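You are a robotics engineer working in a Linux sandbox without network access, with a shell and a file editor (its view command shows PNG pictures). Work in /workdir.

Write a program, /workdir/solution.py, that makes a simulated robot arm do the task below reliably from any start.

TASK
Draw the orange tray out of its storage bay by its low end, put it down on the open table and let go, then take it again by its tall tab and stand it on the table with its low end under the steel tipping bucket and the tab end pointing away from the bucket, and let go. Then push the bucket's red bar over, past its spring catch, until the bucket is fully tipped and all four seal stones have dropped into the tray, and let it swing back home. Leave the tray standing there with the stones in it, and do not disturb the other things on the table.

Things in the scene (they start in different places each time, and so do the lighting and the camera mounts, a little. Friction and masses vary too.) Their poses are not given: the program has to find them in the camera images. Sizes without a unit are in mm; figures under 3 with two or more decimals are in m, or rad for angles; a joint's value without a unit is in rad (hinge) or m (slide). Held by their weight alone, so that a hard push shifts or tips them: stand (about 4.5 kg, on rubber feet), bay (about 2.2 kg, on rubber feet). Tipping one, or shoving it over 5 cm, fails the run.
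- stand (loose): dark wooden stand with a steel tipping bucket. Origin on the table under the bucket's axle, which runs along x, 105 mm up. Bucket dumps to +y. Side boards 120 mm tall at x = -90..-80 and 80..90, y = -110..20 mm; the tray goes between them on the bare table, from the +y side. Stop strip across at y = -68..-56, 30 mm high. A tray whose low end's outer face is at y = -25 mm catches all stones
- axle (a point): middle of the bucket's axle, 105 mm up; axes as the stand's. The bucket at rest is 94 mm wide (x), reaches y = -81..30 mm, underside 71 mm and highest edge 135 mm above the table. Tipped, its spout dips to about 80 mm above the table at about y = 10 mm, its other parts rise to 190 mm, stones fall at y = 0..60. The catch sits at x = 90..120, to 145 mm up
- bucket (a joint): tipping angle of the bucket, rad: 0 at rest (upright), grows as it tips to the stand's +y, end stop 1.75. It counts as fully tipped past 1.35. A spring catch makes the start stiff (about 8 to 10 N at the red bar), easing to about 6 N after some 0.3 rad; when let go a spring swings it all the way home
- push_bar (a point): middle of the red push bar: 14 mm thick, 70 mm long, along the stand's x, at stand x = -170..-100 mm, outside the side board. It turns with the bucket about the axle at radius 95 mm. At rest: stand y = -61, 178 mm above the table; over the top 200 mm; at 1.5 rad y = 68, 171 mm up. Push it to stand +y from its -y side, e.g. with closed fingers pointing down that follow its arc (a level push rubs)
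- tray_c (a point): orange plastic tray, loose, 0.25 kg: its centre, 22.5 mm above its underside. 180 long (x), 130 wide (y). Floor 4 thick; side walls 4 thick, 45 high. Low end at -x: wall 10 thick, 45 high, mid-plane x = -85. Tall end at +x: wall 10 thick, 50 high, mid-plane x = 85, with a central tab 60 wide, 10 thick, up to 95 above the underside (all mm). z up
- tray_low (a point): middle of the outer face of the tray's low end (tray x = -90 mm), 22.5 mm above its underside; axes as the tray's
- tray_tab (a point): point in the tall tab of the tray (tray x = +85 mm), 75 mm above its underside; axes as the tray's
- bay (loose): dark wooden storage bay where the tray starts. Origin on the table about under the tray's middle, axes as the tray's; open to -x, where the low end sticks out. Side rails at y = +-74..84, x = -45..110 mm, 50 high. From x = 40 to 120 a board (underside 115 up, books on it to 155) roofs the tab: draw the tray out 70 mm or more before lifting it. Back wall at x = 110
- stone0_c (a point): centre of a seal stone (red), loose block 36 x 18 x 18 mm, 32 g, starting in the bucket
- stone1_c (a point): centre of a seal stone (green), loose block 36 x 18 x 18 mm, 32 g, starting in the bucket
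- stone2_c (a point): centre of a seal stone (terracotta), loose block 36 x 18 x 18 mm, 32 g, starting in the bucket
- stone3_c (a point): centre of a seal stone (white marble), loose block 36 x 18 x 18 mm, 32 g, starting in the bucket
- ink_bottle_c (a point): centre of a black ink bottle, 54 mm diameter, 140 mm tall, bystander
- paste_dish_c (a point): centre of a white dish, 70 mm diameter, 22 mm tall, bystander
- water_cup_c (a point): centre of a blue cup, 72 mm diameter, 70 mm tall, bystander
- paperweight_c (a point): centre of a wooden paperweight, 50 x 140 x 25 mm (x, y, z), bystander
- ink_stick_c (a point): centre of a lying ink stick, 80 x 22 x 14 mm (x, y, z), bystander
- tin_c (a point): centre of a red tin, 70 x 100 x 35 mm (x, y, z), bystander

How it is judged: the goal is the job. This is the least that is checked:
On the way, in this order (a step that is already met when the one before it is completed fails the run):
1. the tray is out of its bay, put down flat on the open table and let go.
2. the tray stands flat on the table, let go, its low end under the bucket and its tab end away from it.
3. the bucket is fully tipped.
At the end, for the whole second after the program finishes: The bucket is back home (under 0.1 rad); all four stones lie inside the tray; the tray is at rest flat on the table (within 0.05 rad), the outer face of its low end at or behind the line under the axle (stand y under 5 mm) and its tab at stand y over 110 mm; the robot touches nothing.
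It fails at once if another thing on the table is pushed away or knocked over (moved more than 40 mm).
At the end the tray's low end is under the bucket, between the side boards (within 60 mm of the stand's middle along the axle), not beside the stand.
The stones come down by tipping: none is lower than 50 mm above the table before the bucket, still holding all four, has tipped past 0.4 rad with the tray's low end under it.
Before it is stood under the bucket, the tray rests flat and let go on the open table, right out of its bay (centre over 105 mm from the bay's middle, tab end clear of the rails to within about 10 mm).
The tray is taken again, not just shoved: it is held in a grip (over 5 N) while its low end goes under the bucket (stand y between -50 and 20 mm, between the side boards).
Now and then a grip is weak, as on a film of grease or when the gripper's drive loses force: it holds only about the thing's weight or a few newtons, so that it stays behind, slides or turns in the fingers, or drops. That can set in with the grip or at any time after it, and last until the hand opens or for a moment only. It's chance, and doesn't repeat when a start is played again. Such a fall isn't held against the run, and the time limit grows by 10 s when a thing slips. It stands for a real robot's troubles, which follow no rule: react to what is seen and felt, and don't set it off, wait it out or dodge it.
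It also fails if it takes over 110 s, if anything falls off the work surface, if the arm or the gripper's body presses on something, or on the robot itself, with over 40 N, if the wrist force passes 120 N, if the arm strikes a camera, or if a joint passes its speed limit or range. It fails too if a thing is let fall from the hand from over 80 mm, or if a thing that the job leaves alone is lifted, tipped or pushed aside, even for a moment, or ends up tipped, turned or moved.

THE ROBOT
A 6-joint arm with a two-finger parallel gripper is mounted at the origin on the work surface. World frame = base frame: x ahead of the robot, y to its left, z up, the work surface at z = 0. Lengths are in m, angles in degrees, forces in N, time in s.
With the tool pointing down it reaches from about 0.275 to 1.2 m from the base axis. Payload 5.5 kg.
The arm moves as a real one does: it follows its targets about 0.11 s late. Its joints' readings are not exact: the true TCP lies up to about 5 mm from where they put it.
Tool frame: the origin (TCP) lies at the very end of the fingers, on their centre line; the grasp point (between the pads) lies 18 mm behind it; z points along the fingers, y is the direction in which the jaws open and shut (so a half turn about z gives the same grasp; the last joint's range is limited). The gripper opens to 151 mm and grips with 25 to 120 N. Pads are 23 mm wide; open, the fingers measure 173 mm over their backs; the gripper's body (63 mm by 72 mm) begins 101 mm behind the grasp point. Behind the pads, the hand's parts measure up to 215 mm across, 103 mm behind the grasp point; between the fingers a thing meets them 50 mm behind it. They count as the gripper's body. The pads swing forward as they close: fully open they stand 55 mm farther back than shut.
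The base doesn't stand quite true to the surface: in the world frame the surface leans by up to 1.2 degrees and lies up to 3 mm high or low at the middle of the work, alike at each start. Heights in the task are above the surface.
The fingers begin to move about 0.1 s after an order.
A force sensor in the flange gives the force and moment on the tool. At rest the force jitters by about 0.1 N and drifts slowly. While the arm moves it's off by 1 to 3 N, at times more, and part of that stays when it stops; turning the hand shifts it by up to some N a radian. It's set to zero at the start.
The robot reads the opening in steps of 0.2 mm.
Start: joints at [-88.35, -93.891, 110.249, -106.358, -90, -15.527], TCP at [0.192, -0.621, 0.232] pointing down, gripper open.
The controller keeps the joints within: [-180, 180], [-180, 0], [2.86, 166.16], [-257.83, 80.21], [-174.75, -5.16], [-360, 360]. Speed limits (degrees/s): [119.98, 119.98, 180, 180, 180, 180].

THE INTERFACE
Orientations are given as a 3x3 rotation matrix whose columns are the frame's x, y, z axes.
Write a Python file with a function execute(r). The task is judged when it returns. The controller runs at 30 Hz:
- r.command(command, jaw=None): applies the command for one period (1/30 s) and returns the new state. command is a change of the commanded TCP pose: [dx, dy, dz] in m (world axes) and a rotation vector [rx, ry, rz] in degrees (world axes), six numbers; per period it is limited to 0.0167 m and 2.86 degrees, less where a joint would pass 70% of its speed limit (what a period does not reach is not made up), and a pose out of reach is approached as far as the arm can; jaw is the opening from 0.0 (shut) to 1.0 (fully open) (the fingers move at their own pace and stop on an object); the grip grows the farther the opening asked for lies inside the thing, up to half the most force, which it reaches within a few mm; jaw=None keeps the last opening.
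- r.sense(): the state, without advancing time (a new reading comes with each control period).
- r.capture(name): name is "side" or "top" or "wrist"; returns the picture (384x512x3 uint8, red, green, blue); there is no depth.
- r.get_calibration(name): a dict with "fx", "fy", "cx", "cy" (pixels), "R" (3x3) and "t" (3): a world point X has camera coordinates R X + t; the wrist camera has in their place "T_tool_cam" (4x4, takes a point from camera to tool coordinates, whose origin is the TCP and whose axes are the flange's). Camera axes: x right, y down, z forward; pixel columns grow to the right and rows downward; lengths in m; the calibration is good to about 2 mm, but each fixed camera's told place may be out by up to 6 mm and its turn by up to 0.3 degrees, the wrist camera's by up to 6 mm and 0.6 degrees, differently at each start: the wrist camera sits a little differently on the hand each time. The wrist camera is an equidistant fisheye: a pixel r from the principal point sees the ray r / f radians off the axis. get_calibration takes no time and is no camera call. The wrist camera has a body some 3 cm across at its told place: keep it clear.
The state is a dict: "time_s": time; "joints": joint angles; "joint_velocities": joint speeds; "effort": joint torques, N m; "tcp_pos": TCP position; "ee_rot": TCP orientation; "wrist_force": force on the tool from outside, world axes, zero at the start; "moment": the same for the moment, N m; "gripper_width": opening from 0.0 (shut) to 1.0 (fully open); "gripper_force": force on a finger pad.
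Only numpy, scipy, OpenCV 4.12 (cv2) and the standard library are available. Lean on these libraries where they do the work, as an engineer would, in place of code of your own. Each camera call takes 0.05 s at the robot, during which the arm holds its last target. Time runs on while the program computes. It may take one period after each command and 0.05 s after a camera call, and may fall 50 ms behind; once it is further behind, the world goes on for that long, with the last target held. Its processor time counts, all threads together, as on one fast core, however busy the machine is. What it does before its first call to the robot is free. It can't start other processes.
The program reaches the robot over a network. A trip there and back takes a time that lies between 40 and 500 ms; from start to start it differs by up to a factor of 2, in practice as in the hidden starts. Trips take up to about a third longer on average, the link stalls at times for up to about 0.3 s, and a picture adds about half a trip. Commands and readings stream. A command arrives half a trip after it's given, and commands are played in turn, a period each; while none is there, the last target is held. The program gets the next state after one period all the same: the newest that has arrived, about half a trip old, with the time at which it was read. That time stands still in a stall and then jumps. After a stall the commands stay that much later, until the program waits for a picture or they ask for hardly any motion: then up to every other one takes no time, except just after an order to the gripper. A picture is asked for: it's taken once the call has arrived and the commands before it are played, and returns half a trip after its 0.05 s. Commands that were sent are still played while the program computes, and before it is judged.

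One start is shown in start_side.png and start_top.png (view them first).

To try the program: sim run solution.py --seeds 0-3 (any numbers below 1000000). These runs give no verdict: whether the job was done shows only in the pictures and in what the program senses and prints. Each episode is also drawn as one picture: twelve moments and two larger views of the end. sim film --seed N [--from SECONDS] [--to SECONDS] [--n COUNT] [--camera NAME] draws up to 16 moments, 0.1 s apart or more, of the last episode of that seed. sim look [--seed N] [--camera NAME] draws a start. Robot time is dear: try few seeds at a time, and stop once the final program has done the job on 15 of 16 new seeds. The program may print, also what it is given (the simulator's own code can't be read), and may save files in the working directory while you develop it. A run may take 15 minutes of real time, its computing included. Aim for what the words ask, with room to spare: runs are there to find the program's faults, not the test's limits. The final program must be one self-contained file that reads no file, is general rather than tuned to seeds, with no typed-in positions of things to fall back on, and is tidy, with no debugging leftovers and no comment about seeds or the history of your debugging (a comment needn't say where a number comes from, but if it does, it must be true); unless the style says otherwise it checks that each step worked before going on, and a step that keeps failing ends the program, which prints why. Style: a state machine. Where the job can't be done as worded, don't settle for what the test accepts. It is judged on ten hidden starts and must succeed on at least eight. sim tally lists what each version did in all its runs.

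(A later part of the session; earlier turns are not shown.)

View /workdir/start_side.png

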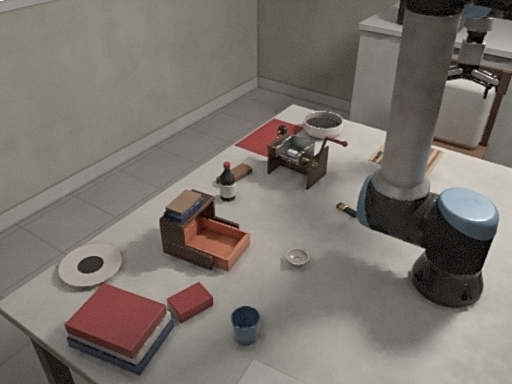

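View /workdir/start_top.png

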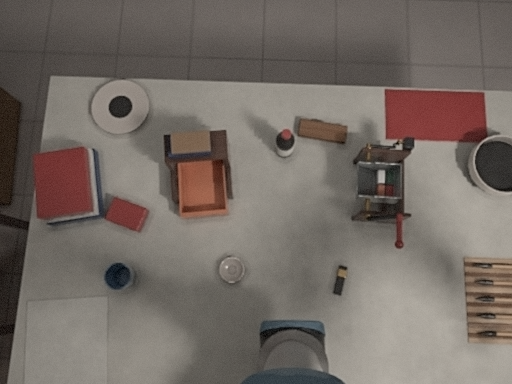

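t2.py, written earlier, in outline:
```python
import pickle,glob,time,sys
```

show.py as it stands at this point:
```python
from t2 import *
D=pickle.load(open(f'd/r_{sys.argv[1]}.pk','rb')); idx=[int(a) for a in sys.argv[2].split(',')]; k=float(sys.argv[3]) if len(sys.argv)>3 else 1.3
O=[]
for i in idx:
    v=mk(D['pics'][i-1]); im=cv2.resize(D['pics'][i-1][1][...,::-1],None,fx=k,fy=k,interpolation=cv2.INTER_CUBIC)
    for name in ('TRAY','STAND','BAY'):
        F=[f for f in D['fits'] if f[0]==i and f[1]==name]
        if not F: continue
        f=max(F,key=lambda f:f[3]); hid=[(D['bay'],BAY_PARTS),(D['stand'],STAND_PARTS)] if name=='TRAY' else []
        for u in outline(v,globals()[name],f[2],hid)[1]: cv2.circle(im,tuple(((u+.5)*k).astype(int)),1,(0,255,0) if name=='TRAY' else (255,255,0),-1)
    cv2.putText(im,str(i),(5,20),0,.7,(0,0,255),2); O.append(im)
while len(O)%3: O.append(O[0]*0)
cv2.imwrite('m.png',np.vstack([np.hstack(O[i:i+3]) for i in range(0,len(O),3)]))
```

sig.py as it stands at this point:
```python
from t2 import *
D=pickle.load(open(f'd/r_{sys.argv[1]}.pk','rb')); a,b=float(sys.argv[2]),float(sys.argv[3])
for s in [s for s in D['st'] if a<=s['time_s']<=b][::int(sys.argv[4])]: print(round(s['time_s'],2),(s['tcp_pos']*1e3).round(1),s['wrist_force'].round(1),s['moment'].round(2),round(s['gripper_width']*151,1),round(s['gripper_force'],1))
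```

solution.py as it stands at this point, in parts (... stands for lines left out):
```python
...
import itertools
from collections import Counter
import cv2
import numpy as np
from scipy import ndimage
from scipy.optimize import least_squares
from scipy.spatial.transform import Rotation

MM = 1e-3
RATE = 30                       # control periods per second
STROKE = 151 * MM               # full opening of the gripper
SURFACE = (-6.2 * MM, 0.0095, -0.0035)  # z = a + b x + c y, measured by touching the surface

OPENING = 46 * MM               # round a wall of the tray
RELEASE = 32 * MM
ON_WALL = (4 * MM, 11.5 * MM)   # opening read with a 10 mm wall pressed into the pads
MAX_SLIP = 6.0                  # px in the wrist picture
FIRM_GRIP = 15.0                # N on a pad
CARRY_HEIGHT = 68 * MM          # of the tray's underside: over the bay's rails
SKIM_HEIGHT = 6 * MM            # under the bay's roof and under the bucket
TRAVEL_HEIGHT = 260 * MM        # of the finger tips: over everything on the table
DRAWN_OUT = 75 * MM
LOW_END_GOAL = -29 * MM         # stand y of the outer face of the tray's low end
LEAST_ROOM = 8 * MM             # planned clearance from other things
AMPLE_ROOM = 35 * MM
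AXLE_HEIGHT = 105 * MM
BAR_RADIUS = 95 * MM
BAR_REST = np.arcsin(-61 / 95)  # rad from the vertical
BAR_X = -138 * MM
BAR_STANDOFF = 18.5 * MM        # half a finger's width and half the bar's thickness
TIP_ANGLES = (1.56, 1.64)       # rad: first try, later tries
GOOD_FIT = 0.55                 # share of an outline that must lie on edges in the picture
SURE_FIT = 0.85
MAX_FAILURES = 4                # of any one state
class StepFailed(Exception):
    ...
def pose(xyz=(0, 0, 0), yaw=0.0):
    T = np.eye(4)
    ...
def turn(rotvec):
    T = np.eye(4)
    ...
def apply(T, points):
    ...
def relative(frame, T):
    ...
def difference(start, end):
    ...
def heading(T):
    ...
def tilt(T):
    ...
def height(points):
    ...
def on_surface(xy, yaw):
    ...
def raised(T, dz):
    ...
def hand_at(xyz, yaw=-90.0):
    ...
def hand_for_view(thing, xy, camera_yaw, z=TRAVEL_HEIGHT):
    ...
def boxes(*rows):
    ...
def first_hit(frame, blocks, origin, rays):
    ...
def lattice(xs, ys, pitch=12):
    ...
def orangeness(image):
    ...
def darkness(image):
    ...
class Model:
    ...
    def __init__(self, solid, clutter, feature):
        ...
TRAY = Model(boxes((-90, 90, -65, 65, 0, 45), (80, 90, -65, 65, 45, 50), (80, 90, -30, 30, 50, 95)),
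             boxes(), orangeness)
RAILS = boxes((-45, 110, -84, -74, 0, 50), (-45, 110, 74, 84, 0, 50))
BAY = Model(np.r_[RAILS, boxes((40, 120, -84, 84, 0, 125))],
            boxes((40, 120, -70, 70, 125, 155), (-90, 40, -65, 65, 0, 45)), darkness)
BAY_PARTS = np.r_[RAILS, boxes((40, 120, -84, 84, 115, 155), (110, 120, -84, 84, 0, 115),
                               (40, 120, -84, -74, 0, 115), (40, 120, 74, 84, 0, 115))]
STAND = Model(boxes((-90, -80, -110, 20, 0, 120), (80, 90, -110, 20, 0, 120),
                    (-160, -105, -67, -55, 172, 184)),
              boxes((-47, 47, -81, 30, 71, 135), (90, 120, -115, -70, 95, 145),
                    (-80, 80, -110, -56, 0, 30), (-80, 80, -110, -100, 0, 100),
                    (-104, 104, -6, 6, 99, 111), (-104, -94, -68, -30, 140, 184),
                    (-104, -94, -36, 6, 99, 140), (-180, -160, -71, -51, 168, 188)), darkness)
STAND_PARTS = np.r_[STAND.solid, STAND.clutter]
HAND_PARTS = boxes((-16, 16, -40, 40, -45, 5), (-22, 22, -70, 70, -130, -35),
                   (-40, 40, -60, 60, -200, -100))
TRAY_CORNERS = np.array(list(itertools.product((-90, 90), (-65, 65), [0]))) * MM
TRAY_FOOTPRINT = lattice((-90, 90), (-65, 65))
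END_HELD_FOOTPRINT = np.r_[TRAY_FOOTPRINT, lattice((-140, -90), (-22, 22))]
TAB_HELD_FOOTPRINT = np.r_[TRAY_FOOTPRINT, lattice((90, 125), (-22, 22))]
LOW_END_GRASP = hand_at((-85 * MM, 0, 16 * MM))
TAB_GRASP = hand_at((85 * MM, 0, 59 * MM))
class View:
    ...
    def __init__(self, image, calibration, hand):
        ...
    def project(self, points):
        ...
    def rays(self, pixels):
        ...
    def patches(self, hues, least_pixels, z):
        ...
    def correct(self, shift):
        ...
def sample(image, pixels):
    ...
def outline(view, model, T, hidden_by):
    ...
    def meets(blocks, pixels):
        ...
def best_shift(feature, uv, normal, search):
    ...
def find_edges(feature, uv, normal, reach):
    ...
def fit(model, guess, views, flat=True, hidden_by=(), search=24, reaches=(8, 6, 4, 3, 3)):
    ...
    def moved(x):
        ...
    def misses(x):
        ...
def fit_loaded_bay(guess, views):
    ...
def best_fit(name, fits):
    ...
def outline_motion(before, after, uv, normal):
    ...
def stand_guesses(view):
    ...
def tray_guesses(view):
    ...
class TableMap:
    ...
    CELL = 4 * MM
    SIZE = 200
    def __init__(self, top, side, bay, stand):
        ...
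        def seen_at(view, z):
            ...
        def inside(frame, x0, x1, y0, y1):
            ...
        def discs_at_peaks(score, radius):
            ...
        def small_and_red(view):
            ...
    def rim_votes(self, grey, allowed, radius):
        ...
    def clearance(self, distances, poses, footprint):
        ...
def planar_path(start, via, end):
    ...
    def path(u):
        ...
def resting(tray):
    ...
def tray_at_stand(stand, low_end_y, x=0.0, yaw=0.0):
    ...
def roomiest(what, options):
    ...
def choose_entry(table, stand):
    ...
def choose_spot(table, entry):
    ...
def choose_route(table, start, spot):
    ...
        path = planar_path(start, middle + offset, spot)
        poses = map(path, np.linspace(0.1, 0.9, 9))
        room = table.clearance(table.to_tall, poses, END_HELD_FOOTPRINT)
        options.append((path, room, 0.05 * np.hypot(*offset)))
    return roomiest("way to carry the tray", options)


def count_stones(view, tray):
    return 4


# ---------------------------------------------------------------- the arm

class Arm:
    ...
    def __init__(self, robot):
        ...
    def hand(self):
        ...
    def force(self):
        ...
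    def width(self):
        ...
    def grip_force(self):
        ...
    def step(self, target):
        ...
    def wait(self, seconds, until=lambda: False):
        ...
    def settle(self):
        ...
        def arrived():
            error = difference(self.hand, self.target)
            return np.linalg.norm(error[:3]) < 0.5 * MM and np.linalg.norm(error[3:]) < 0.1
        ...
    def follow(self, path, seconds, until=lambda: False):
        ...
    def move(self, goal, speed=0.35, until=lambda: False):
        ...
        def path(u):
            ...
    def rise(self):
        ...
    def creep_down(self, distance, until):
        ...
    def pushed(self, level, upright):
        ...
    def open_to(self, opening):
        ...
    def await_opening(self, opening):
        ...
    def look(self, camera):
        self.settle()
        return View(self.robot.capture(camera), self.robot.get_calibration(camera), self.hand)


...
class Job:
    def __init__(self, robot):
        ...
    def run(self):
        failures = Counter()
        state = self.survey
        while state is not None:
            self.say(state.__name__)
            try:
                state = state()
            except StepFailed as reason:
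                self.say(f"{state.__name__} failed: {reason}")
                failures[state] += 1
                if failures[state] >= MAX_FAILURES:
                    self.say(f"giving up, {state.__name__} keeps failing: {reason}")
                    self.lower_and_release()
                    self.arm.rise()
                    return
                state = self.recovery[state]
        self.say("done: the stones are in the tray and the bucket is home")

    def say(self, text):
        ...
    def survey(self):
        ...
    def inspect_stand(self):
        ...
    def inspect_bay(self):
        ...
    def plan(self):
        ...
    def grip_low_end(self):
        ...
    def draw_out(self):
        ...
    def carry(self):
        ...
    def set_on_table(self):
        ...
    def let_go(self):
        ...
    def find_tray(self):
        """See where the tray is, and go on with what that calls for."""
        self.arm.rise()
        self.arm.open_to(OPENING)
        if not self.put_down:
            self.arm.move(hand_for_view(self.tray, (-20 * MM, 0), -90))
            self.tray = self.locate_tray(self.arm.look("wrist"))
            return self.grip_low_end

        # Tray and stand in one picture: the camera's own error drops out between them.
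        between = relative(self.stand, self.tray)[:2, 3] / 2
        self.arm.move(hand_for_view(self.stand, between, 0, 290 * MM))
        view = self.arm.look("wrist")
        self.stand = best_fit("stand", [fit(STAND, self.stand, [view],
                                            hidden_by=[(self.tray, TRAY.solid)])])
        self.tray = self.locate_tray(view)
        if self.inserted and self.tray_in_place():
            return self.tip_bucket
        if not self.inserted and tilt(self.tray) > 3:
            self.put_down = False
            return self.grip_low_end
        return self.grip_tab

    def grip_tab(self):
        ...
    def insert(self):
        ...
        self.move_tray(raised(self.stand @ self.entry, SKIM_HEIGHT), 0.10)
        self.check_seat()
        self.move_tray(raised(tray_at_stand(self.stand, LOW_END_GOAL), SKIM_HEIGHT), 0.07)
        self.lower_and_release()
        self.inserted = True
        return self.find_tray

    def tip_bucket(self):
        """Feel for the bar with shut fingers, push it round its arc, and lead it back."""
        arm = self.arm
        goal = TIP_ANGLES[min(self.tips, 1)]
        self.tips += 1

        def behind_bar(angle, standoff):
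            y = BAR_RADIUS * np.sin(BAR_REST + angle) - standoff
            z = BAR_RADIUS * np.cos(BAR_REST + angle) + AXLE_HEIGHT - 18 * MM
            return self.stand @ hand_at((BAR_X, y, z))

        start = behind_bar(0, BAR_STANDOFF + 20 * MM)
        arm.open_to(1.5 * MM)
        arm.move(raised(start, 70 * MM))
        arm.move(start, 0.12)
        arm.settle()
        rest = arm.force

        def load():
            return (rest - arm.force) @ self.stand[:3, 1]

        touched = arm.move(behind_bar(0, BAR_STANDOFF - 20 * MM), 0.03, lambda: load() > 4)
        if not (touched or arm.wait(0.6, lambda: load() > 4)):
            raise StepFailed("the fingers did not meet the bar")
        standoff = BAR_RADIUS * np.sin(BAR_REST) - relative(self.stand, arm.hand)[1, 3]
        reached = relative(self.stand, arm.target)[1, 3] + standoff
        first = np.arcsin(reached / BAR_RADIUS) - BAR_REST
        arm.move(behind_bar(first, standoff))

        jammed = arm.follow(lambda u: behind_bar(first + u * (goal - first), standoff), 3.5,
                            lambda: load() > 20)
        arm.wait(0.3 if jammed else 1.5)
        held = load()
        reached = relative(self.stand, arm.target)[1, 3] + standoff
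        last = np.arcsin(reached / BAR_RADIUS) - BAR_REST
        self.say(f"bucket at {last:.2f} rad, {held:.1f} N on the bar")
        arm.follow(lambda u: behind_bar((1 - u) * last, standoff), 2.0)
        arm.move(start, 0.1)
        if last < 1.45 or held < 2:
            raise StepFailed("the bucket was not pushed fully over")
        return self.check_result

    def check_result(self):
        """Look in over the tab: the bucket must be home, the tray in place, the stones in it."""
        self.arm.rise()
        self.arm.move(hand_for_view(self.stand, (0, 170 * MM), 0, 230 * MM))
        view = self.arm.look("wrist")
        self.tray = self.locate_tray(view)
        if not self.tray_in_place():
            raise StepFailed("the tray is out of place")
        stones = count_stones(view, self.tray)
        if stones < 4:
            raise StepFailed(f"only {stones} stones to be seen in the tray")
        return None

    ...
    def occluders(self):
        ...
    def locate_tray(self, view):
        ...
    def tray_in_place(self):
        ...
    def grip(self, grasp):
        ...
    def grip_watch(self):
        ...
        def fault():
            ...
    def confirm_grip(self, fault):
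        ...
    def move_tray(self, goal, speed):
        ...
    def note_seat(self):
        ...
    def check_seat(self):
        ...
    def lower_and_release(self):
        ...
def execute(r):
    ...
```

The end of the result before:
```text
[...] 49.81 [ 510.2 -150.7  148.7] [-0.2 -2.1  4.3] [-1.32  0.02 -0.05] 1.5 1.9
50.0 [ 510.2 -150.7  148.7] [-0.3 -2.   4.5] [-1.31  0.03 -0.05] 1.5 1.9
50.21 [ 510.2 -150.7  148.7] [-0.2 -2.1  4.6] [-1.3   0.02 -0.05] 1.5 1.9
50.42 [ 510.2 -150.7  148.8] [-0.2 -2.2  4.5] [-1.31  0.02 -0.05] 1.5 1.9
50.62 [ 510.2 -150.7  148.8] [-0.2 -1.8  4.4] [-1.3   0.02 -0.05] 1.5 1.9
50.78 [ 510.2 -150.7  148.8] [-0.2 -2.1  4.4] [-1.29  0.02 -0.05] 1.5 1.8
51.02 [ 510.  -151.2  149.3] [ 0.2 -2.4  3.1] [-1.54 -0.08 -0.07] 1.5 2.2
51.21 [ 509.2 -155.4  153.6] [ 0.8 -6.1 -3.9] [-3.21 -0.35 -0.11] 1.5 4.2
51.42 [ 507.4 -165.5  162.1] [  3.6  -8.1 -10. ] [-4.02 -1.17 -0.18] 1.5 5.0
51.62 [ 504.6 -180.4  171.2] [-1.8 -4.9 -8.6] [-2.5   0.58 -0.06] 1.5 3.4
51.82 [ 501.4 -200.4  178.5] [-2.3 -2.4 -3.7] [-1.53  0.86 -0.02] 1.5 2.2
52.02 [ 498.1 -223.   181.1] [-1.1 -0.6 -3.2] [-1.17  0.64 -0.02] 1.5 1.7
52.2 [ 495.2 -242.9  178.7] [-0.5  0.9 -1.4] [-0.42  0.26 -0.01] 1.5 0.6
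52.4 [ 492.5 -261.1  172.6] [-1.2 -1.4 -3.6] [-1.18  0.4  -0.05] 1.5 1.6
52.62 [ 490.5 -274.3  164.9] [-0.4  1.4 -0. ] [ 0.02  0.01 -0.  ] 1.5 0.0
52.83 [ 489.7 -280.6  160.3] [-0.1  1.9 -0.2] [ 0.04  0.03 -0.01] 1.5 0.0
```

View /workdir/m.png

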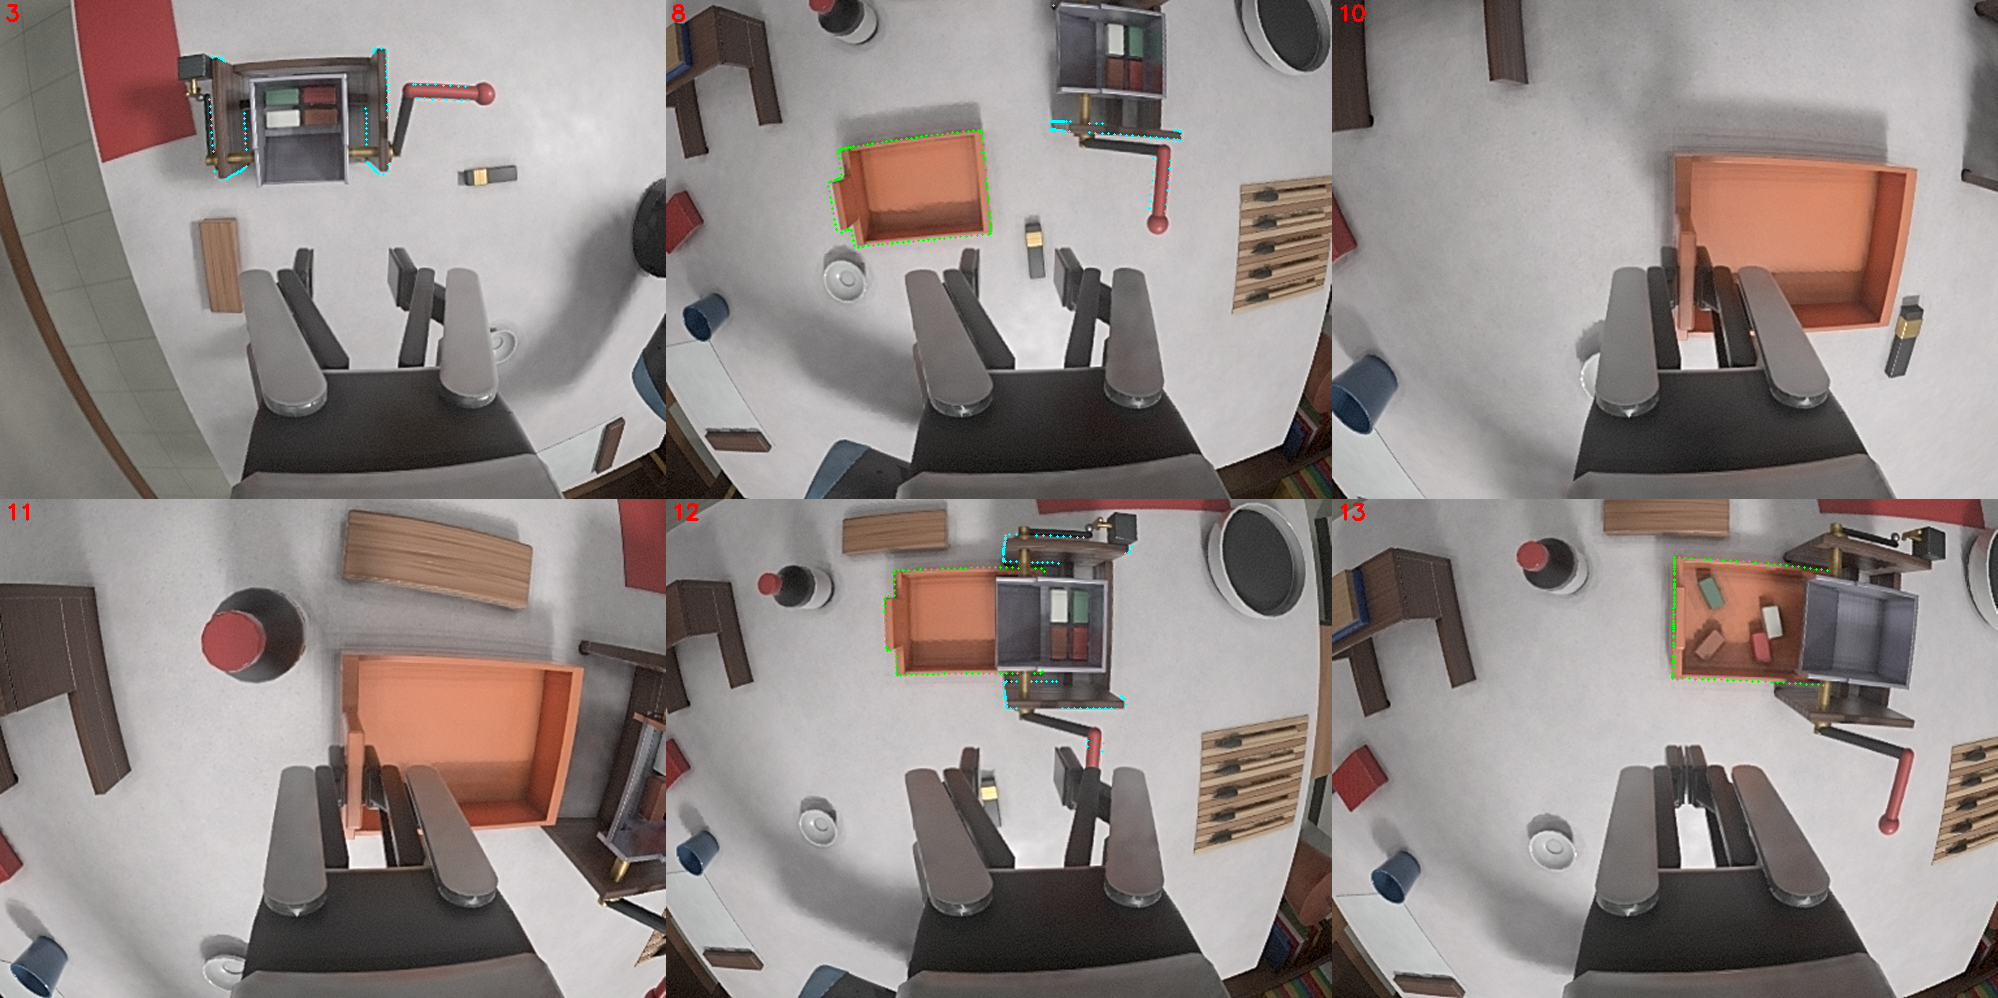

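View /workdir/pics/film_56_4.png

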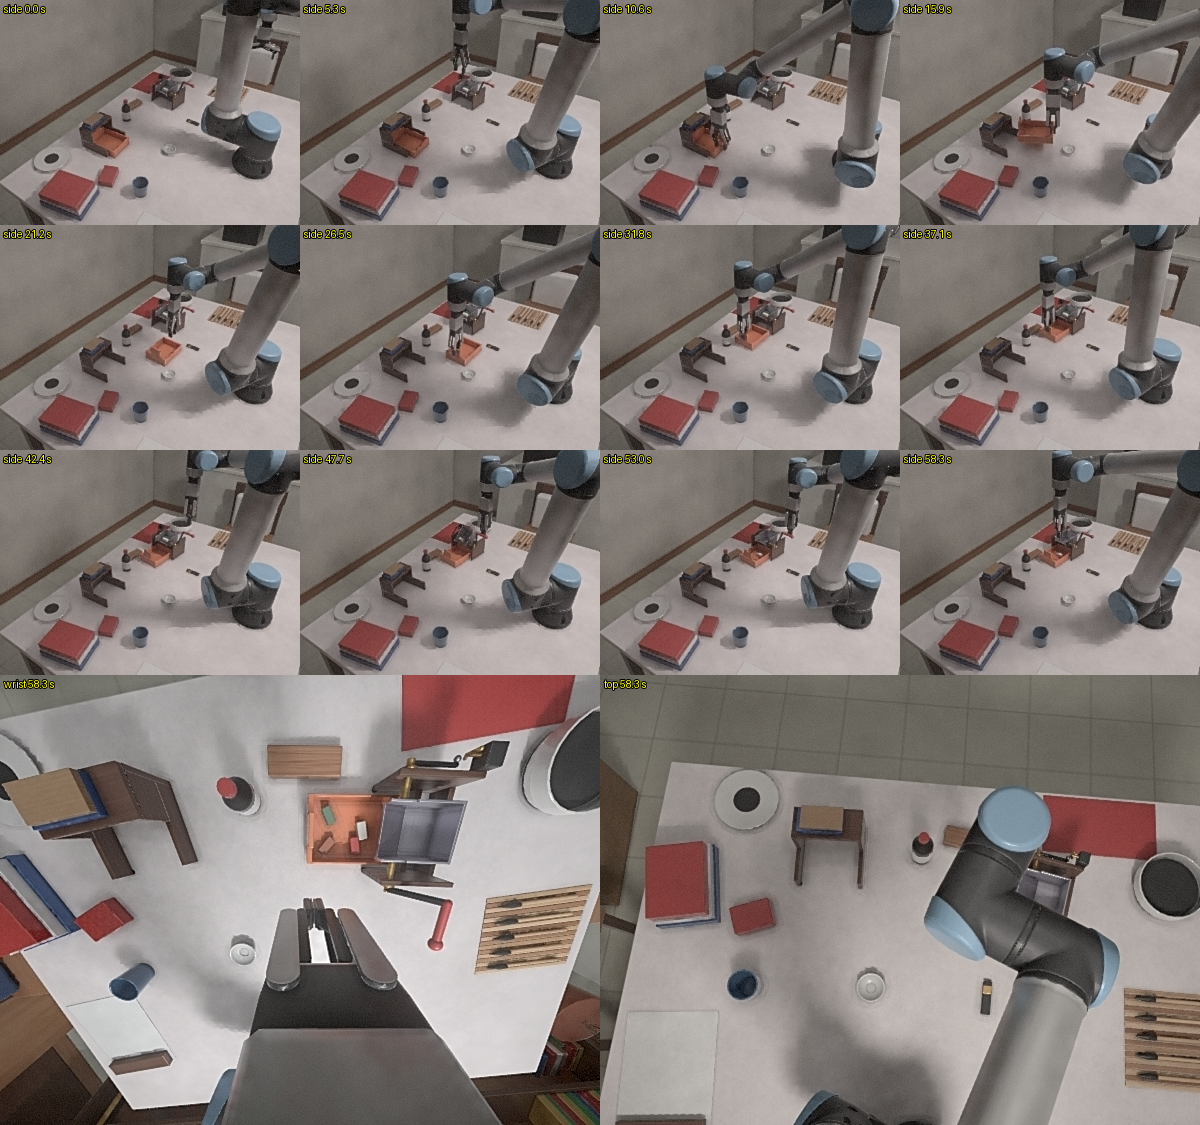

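```bash
cd /workdir; python3 - <<'E'
exec(open('ed.py').read())
rep("< 0.5 * MM and np.linalg.norm(error[3:]) < 0.1","< 1.5 * MM and np.linalg.norm(error[3:]) < 0.3")
rep('''        self.settle()
        return View(self.robot.capture(camera), self.robot.get_calibration(camera), self.hand)''','''        if camera == "wrist":
            self.wait(0.3)
        image = self.robot.capture(camera)
        self.state = self.robot.sense()
        return View(image, self.robot.get_calibration(camera), self.hand)''')
rep('''between = relative(self.stand, self.tray)[:2, 3] / 2''','''between = relative(self.stand, self.tray)[:2, 3] * (0.25, 0.5)''')
rep("between, 0, 290 * MM","between, 0, 310 * MM")
between("    def tip_bucket","    def check_result",'''    def tip_bucket(self):
        """Feel for the bar with shut fingers, push it round its arc, and lead it back."""
        arm = self.arm
        goal = TIP_ANGLES[min(self.tips, 1)]
        self.tips += 1

        def approach(distance):
            """Hand pose on the tangent to the start of the arc, so that the finger does not rub."""
            tangent = np.array([0, np.cos(BAR_REST), -np.sin(BAR_REST)])
            return self.stand @ hand_at(fingertip_for(0) + distance * tangent)

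        start = approach(-25 * MM)
        arm.open_to(1.5 * MM)
        arm.move(raised(start, 100 * MM))
        arm.move(start, 0.15)
        arm.settle()
        unloaded = arm.moment

        def load():
            return (unloaded - arm.moment) @ self.stand[:3, 0] / HAND_LENGTH

        if not (arm.move(approach(20 * MM), 0.03, lambda: load() > 3)
                or arm.wait(0.6, lambda: load() > 3)):
            raise StepFailed("the fingers did not meet the bar")
        error = relative(self.stand, arm.hand)[:3, 3] - fingertip_for(0)

        def on_arc(angle):
            return self.stand @ hand_at(fingertip_for(angle) + error)

        def angle_now():
            y = relative(self.stand, arm.target)[1, 3] - error[1] + BAR_STANDOFF
            return np.arcsin(y / BAR_RADIUS) - BAR_REST

        first = angle_now()
        jammed = arm.follow(lambda u: on_arc(first + u * (goal - first)), 4.5, lambda: load() > 18)
        if not jammed:
            arm.wait(1.2)
        last, held = angle_now(), load()
        self.say(f"bucket at {last:.2f} rad, {held:.1f} N on the bar")
        arm.follow(lambda u: on_arc((1 - u) * last), 2.5)
        arm.move(start, 0.1)
        if last < 1.45 or held < 1.5:
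            raise StepFailed("the bucket was not pushed fully over")
        return self.check_result

''')
rep("def count_stones",'''def fingertip_for(angle):
    """Where, in the stand's frame, the shut fingers end when they hold the bucket at an angle (rad).

    The bar turns with the bucket, so it rolls down the finger on the way.
    """
    y = BAR_RADIUS * np.sin(BAR_REST + angle) - BAR_STANDOFF
    z = BAR_RADIUS * np.cos(BAR_REST + angle) + AXLE_HEIGHT - (27 - 5.5 * angle) * MM
    return np.array([BAR_X, y, z])


def count_stones''')
rep("    @property\n    def width",'''    @property
    def moment(self):
        return np.array(self.state["moment"])

    @property
    def width''')
rep("SURFACE = (","HAND_LENGTH = 0.34              # lever from the force sensor to the fingers\nSURFACE = (")
rep('''        self.arm.rise()
        self.arm.move(hand_for_view(self.stand, (0, 170 * MM), 0, 230 * MM))''','''        self.arm.rise()
        self.arm.move(hand_for_view(self.stand, (0, 190 * MM), 0, 230 * MM))''')
save()
E
cat solution.py wrap.txt > dev.py; sim run dev.py --seeds 0-3
```

```text
seed 0: ran (56.06 s, 1.2 s of it while the program computed)
  peaks (forces smoothed over 0.04 s; joint_speed as a share of its limit): {'wrist_N': 11.58, 'joint_speed': 0.52}
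  printed:
       0.0 s  survey
       0.6 s  inspect_stand
       4.4 s  inspect_bay
       7.4 s  plan
       7.4 s  grip_low_end
      11.1 s  draw_out
      14.8 s  tray has moved 2.7 px in the hand
      14.8 s  carry
      17.7 s  set_on_table
      18.4 s  tray has moved 4.6 px in the hand
      20.9 s  find_tray
      23.2 s  grip_tab
      27.2 s  insert
      31.5 s  tray has moved 1.0 px in the hand
      35.5 s  find_tray
      37.8 s  low end at stand x 4 mm, y -31 mm, turned 0.2 deg
      37.8 s  tip_bucket
      48.5 s  bucket at 1.56 rad, 3.9 N on the bar
      51.4 s  check_result
      54.5 s  low end at stand x 5 mm, y -32 mm, turned -0.0 deg
      54.5 s  done: the stones are in the tray and the bucket is home
    tag 82857 2S:0.18 2S:0.90 2B:0.50 2T:0.58 2B:0.44 2T:0.41 2B:0.95 2T:0.96 3S:0.92 4B:0.99 4T:1.00 4S:0.90 8S:0.82 8T:0.97 8T:0.95 11S:0.91 11T:0.89 11T:0.89 12T:0.91 12T:0.89
seed 1: ran (51.68 s, 1.57 s of it while the program computed)
  peaks (forces smoothed over 0.04 s; joint_speed as a share of its limit): {'wrist_N': 12.11, 'joint_speed': 0.49}
  printed:
       0.0 s  survey
       0.4 s  inspect_stand
       4.3 s  inspect_bay
       7.0 s  plan
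       7.0 s  grip_low_end
      10.5 s  draw_out
      14.1 s  tray has moved 1.7 px in the hand
      14.1 s  carry
      17.4 s  set_on_table
      17.9 s  tray has moved 1.7 px in the hand
      19.9 s  find_tray
      22.0 s  grip_tab
      25.5 s  insert
      28.2 s  tray has moved 1.2 px in the hand
      31.5 s  find_tray
      33.7 s  low end at stand x 2 mm, y -28 mm, turned 0.3 deg
      33.7 s  tip_bucket
      44.0 s  bucket at 1.56 rad, 3.9 N on the bar
      46.9 s  check_result
      50.2 s  low end at stand x 4 mm, y -29 mm, turned 0.2 deg
      50.2 s  done: the stones are in the tray and the bucket is home
    tag 107006 2S:0.83 2S:0.16 2S:0.83 2S:0.16 2S:0.83 2S:0.16 2B:0.42 2T:0.32 2B:0.43 2T:0.19 2B:0.83 2T:0.97 3S:0.84 4B:0.95 4T:0.97 4S:0.81 8S:0.79 8T:0.99 8T:0.98 11S:0.79 11T:0.92 11T:0.91 12T:0.87 12T:0.87 13T:0.89 13T:0.87
seed 2: ran (52.84 s, 1.45 s of it while the program computed)
  peaks (forces smoothed over 0.04 s; joint_speed as a share of its limit): {'wrist_N': 12.14, 'joint_speed': 0.53}
  printed:
       0.0 s  survey
       0.5 s  inspect_stand
       4.3 s  inspect_bay
       7.2 s  plan
       7.2 s  grip_low_end
      10.9 s  draw_out
      14.4 s  tray has moved 1.2 px in the hand
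      14.4 s  carry
      17.3 s  set_on_table
      17.9 s  tray has moved 1.4 px in the hand
      20.2 s  find_tray
      22.2 s  grip_tab
      25.9 s  insert
      28.7 s  tray has moved 1.0 px in the hand
      32.4 s  find_tray
      34.6 s  low end at stand x 0 mm, y -37 mm, turned -0.2 deg
      34.6 s  tip_bucket
      45.4 s  bucket at 1.56 rad, 3.9 N on the bar
      48.4 s  check_result
      51.4 s  low end at stand x 0 mm, y -36 mm, turned -0.3 deg
      51.4 s  done: the stones are in the tray and the bucket is home
    tag 127308 2S:0.24 2S:0.83 2S:0.24 2S:0.83 2S:0.24 2S:0.83 2B:0.51 2T:0.22 2B:0.45 2T:0.40 2B:0.91 2T:0.91 3S:0.94 4B:0.92 4T:0.97 4S:0.69 8S:0.90 8T:0.97 8T:0.97 11S:0.87 11T:0.96 11T:0.96 12T:0.91 12T:0.91
seed 3: ran (52.9 s, 1.48 s of it while the program computed)
  peaks (forces smoothed over 0.04 s; joint_speed as a share of its limit): {'wrist_N': 11.46, 'joint_speed': 0.53}
  printed:
       0.0 s  survey
       0.5 s  inspect_stand
       4.3 s  inspect_bay
       7.3 s  plan
       7.3 s  grip_low_end
      10.9 s  draw_out
      14.6 s  tray has moved 1.2 px in the hand
      14.6 s  carry
      17.7 s  set_on_table
      18.3 s  tray has moved 1.3 px in the hand
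      20.6 s  find_tray
      22.8 s  grip_tab
      26.5 s  insert
      29.1 s  tray has moved 1.3 px in the hand
      32.6 s  find_tray
      34.9 s  low end at stand x 1 mm, y -31 mm, turned 0.1 deg
      34.9 s  tip_bucket
      45.4 s  bucket at 1.56 rad, 4.0 N on the bar
      48.3 s  check_result
      51.4 s  low end at stand x 2 mm, y -32 mm, turned -0.1 deg
      51.4 s  done: the stones are in the tray and the bucket is home
    tag 82311 2S:0.83 2S:0.27 2S:0.84 2S:0.27 2S:0.27 2S:0.84 2B:0.50 2T:0.25 2B:0.38 2T:0.29 2B:0.92 2T:0.90 3S:0.85 4B:0.87 4T:0.96 4S:0.87 8S:0.88 8T:1.00 8T:0.99 11S:0.77 11T:0.95 11T:0.94 12T:0.93 12T:0.92
seed 0 drawn, picture: /workdir/pics/film_60_0.png
seed 1 drawn, picture: /workdir/pics/film_60_1.png
seed 2 drawn, picture: /workdir/pics/film_60_2.png
seed 3 drawn, picture: /workdir/pics/film_60_3.png
4 run
```

```bash
cd /workdir; cat > fin.py <<'E'
from t2 import *
import os
O=[]
for f in sorted(glob.glob('d/r_*'),key=os.path.getmtime)[-int(sys.argv[1]):]:
    D=pickle.load(open(f,'rb')); l=[p for p in D['pics'] if p[0]=='wrist'][-1]
    im=cv2.resize(l[1][20:180,230:490,::-1],None,fx=2.5,fy=2.5,interpolation=cv2.INTER_CUBIC); cv2.putText(im,f[4:-3],(5,20),0,.7,(0,0,255),2); O.append(im)
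while len(O)%3: O.append(O[0]*0)
cv2.imwrite('m2.png',np.vstack([np.hstack(O[i:i+3]) for i in range(0,len(O),3)]))
E
python3 fin.py 5; python3 show.py 82857 5,6,7,9,10,11; python3 sig.py 82857 42 51 8; sim film --seed 0 --from 45 --to 48.5 --n 12 --camera side
```

View /workdir/m2.png

View /workdir/m.png

```text
42.02 [ 458.4 -312.3  137.3] [ 3.8 -1.7 -0.4] [-0.06 -0.12  0.  ] 1.5 0.0
42.27 [ 459.1 -308.1  140.9] [ 3.8 -2.2 -0.1] [-0.07 -0.1   0.  ] 1.5 0.0
42.56 [ 460.1 -302.2  145.9] [ 3.3 -1.7 -0.1] [-0.05 -0.1  -0.  ] 1.5 0.0
42.81 [ 461.  -296.7  150.6] [ 4.2 -5.3 -4. ] [-1.57 -0.1  -0.03] 1.5 1.9
43.07 [ 461.9 -291.4  155.2] [ 4.9 -7.6 -5.7] [-2.38 -0.51 -0.05] 1.5 2.9
43.36 [ 462.4 -288.7  157.4] [ 5.2 -7.7 -6. ] [-2.49 -0.62 -0.06] 1.5 3.0
43.62 [ 462.8 -286.2  159.2] [ 4.9 -8.3 -5.9] [-2.59 -0.56 -0.06] 1.5 3.1
43.88 [ 463.5 -282.1  162. ] [ 5.2 -8.5 -5.1] [-2.49 -0.5  -0.05] 1.5 3.0
44.12 [ 464.5 -276.9  165.1] [ 4.2 -5.7 -2.4] [-1.63 -0.23 -0.03] 1.5 2.1
44.41 [ 465.6 -270.2  168.5] [ 3.6 -6.7 -2.7] [-1.96 -0.21 -0.04] 1.5 2.5
44.68 [ 467.4 -260.4  172.3] [ 3.6 -7.7 -1.4] [-2.19 -0.06 -0.04] 1.5 2.8
44.93 [ 469.2 -250.2  175.1] [ 3.7 -7.3 -0.6] [-2.32  0.08 -0.04] 1.5 3.0
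45.23 [ 471.6 -237.   177. ] [ 2.6 -8.5  2.5] [-2.32  0.33 -0.03] 1.5 3.1
45.48 [ 473.8 -225.3  177. ] [ 1.4 -7.4  4.1] [-2.02  0.43 -0.03] 1.5 2.8
45.74 [ 476.1 -212.9  175.2] [ 3.4 -6.7  2.2] [-2.   -0.05 -0.03] 1.5 2.6
46.03 [ 478.2 -200.3  171.4] [ 3.7 -7.4  2. ] [-2.05 -0.03 -0.04] 1.5 2.6
46.29 [ 480.1 -190.5  167.2] [ 3.3 -6.2  4. ] [-1.6   0.12 -0.03] 1.5 2.1
46.55 [ 481.6 -182.3  162.4] [ 3.7 -5.7  4.7] [-1.52  0.   -0.04] 1.5 2.0
46.8 [ 482.8 -176.1  157.8] [ 3.4 -5.4  4.9] [-1.46 -0.09 -0.05] 1.5 1.9
47.09 [ 483.8 -170.8  153.2] [ 3.5 -5.   4.9] [-1.46 -0.11 -0.04] 1.5 1.9
47.33 [ 484.3 -168.   150.5] [ 3.6 -5.3  4.4] [-1.45 -0.11 -0.05] 1.5 1.9
47.58 [ 484.6 -166.4  148.8] [ 3.7 -5.7  4.5] [-1.39 -0.15 -0.03] 1.5 1.8
47.89 [ 484.7 -166.2  148.5] [ 3.9 -5.7  4.3] [-1.42 -0.14 -0.03] 1.5 1.8
48.16 [ 484.7 -166.1  148.5] [ 3.6 -5.7  4.4] [-1.41 -0.16 -0.04] 1.5 1.8
48.4 [ 484.7 -166.2  148.5] [ 3.8 -5.5  4.3] [-1.41 -0.14 -0.03] 1.5 1.8
48.69 [ 484.7 -166.1  148.5] [ 3.8 -5.5  4.5] [-1.4  -0.15 -0.04] 1.5 1.8
48.94 [ 484.6 -166.5  148.9] [ 4.1 -5.7  3.5] [-1.5  -0.26 -0.04] 1.5 2.0
49.21 [ 483.7 -170.9  153.2] [ 3.8 -5.9  2.8] [-1.87 -0.17 -0.03] 1.5 2.4
49.48 [ 481.8 -181.   161.2] [ 4.9 -8.  -0.9] [-2.54 -0.47 -0.05] 1.5 3.2
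49.77 [ 478.3 -198.7  170.4] [ 5.8 -9.4 -5.9] [-2.93 -0.85 -0.08] 1.5 3.5
50.02 [ 474.3 -219.9  175.7] [ 5.  -5.5 -5.4] [-2.01 -0.24 -0.03] 1.5 2.5
50.25 [ 470.6 -240.1  176. ] [ 3.5 -4.9 -3.5] [-1.49  0.21 -0.01] 1.5 1.9
50.54 [ 466.3 -264.6  170.3] [ 1.9 -2.9 -1.7] [-0.59  0.33  0.01] 1.5 0.8
50.73 [ 464.2 -277.6  164.3] [ 3.  -2.6 -1.2] [-0.7   0.23 -0.01] 1.5 0.9
picture: /workdir/pics/part_0_0.png
```

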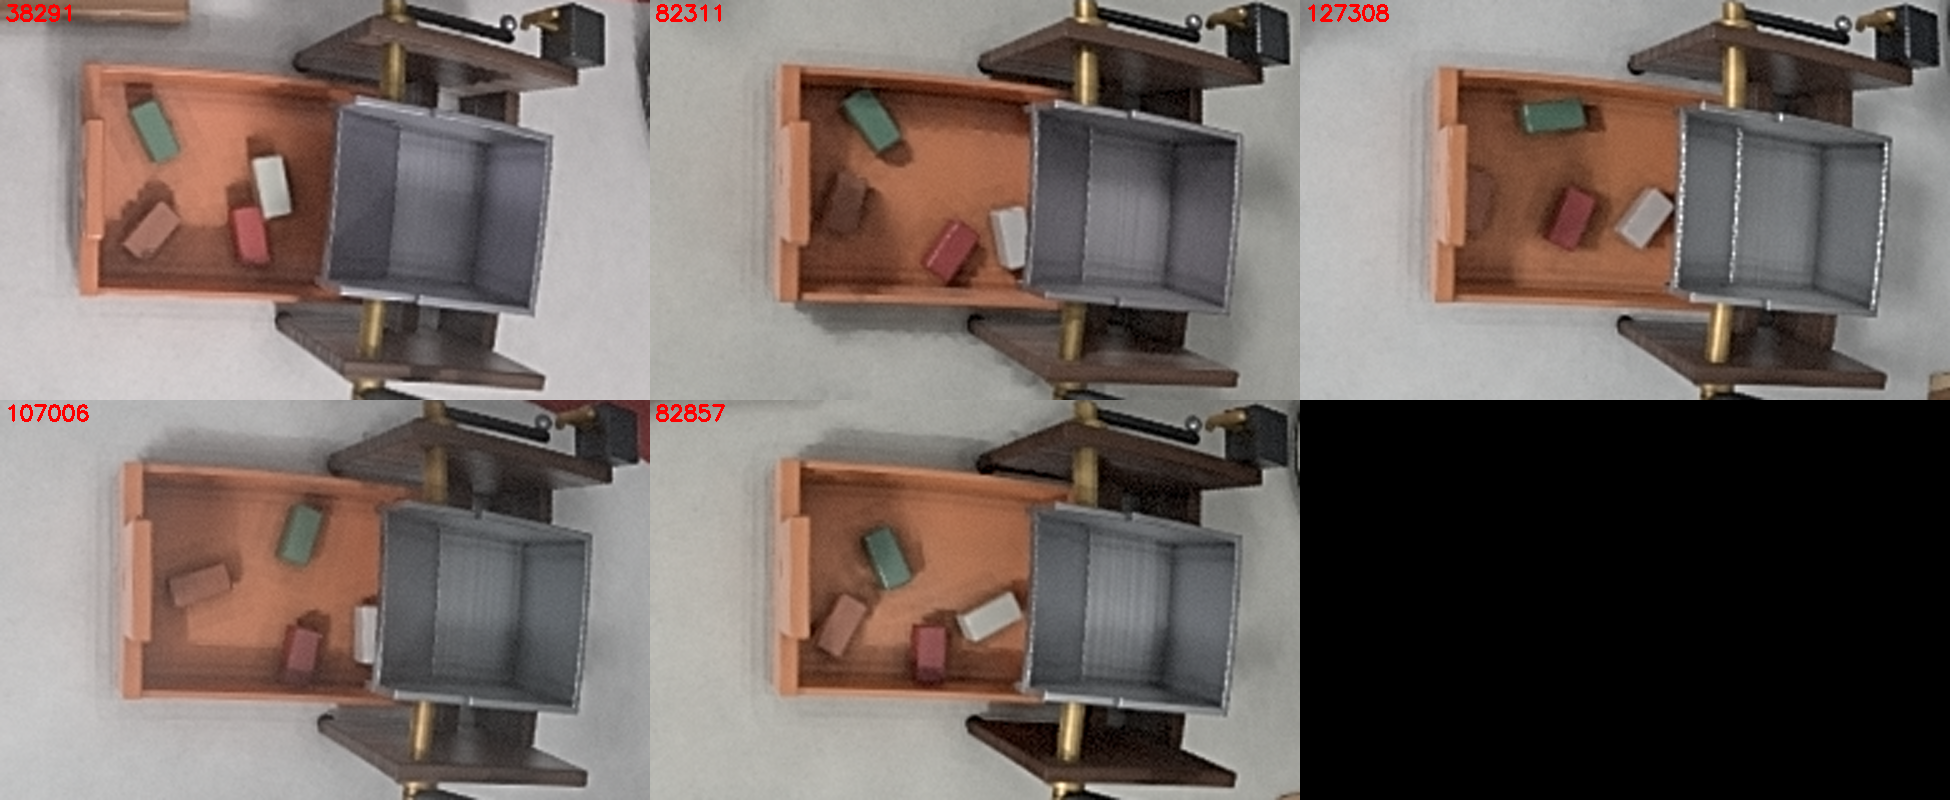

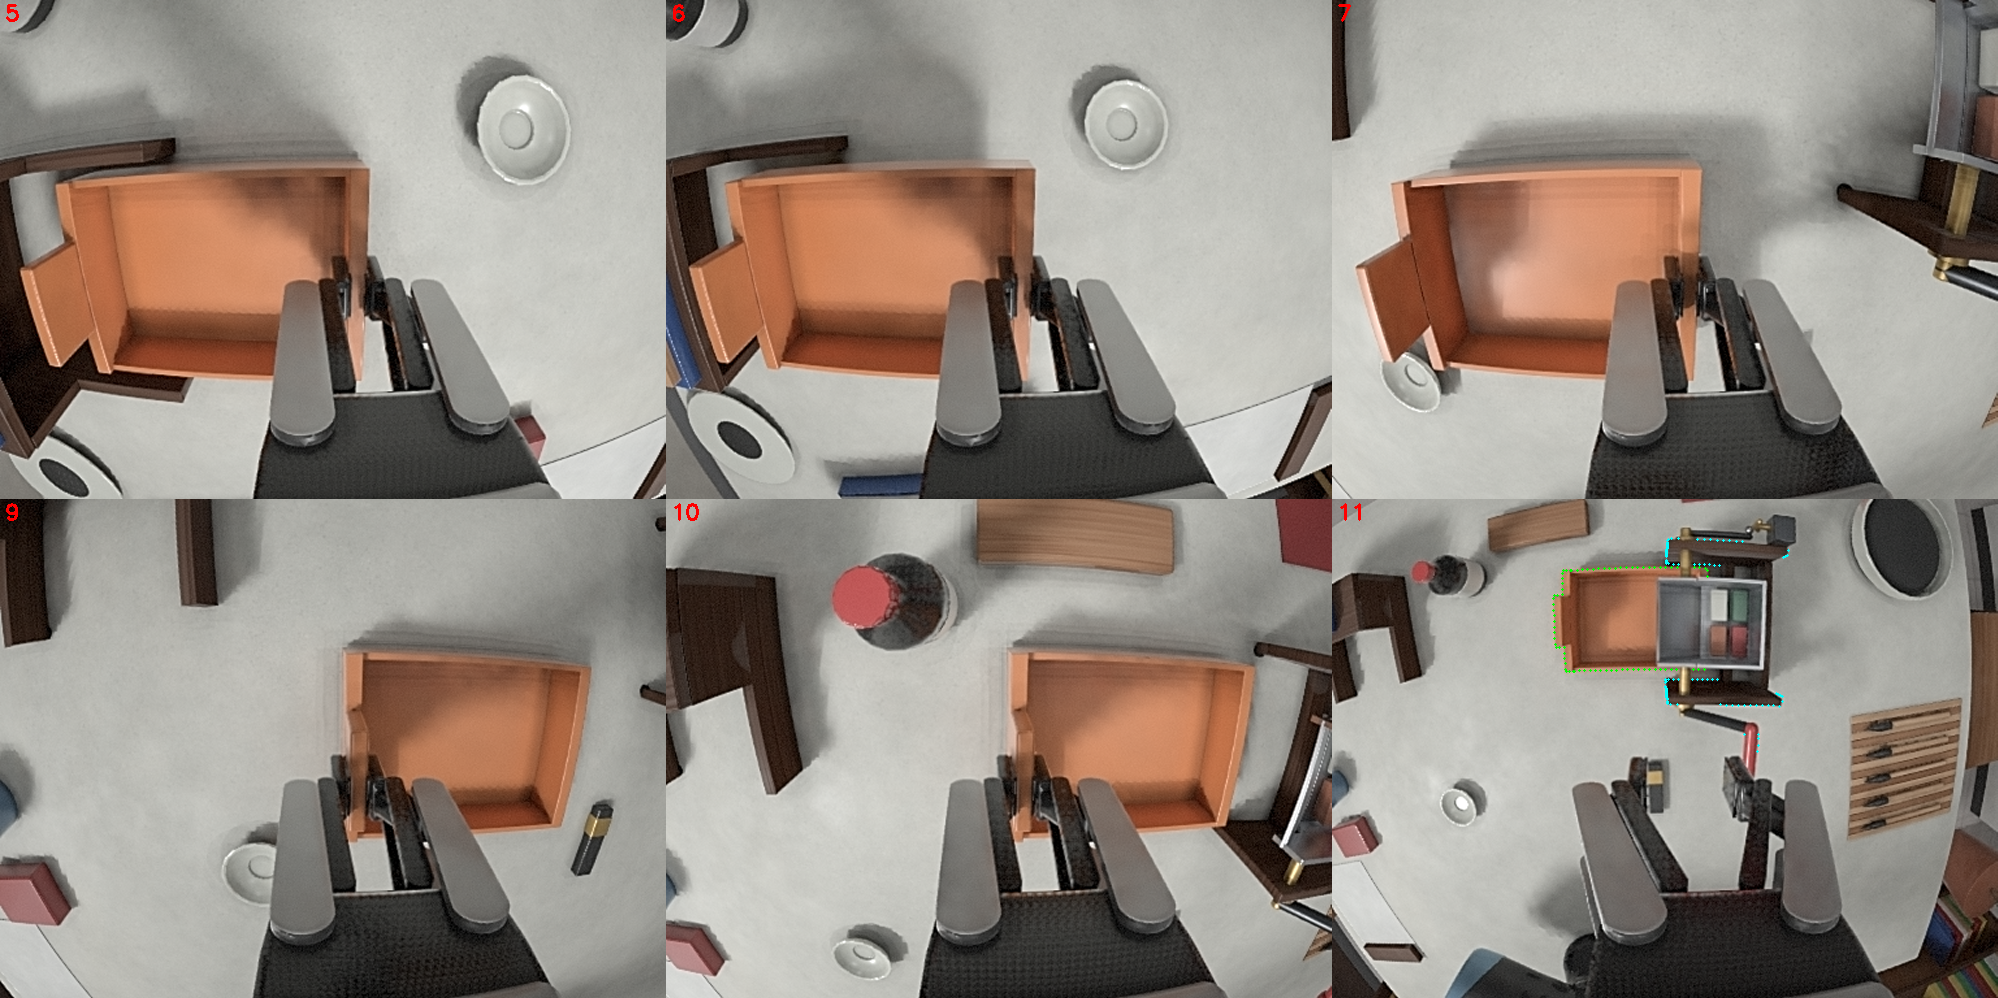

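```bash
cd /workdir; cat > t7.py <<'E'
from t2 import *
O=[]
def patch(v,T,xs,ys,z):
    g=np.stack(np.meshgrid(np.arange(*xs),np.arange(*ys),[z],indexing='ij'),-1)[:,:,0]*MM
    return sample(v.image,v.project(apply(T,g)))
for f in sorted(glob.glob('d/r_*')):
    D=pickle.load(open(f,'rb')); W=[mk(p) for p in D['pics'] if p[0]=='wrist']
    a=patch(W[-1],D['tray'],(-70,80),(-60,60),18); h,s,v=cv2.split(cv2.cvtColor(a/255,cv2.COLOR_RGB2HSV)); h=(h+180)%360-180
    g=lambda x:np.dstack([np.clip(x,0,255)]*3)
    b=[patch(w,D['stand'],(-75,75),(-90,30),92) for w in W[-2:]]
    O.append(np.hstack([a[...,::-1],g(128+(h-np.median(h))*16),g(128+(s-np.median(s))*800),b[0][...,::-1],b[1][...,::-1]]))
cv2.imwrite('m.png',cv2.resize(np.vstack(O).astype(np.uint8),None,fx=2,fy=2))
E
python3 t7.py
```

View /workdir/m.png

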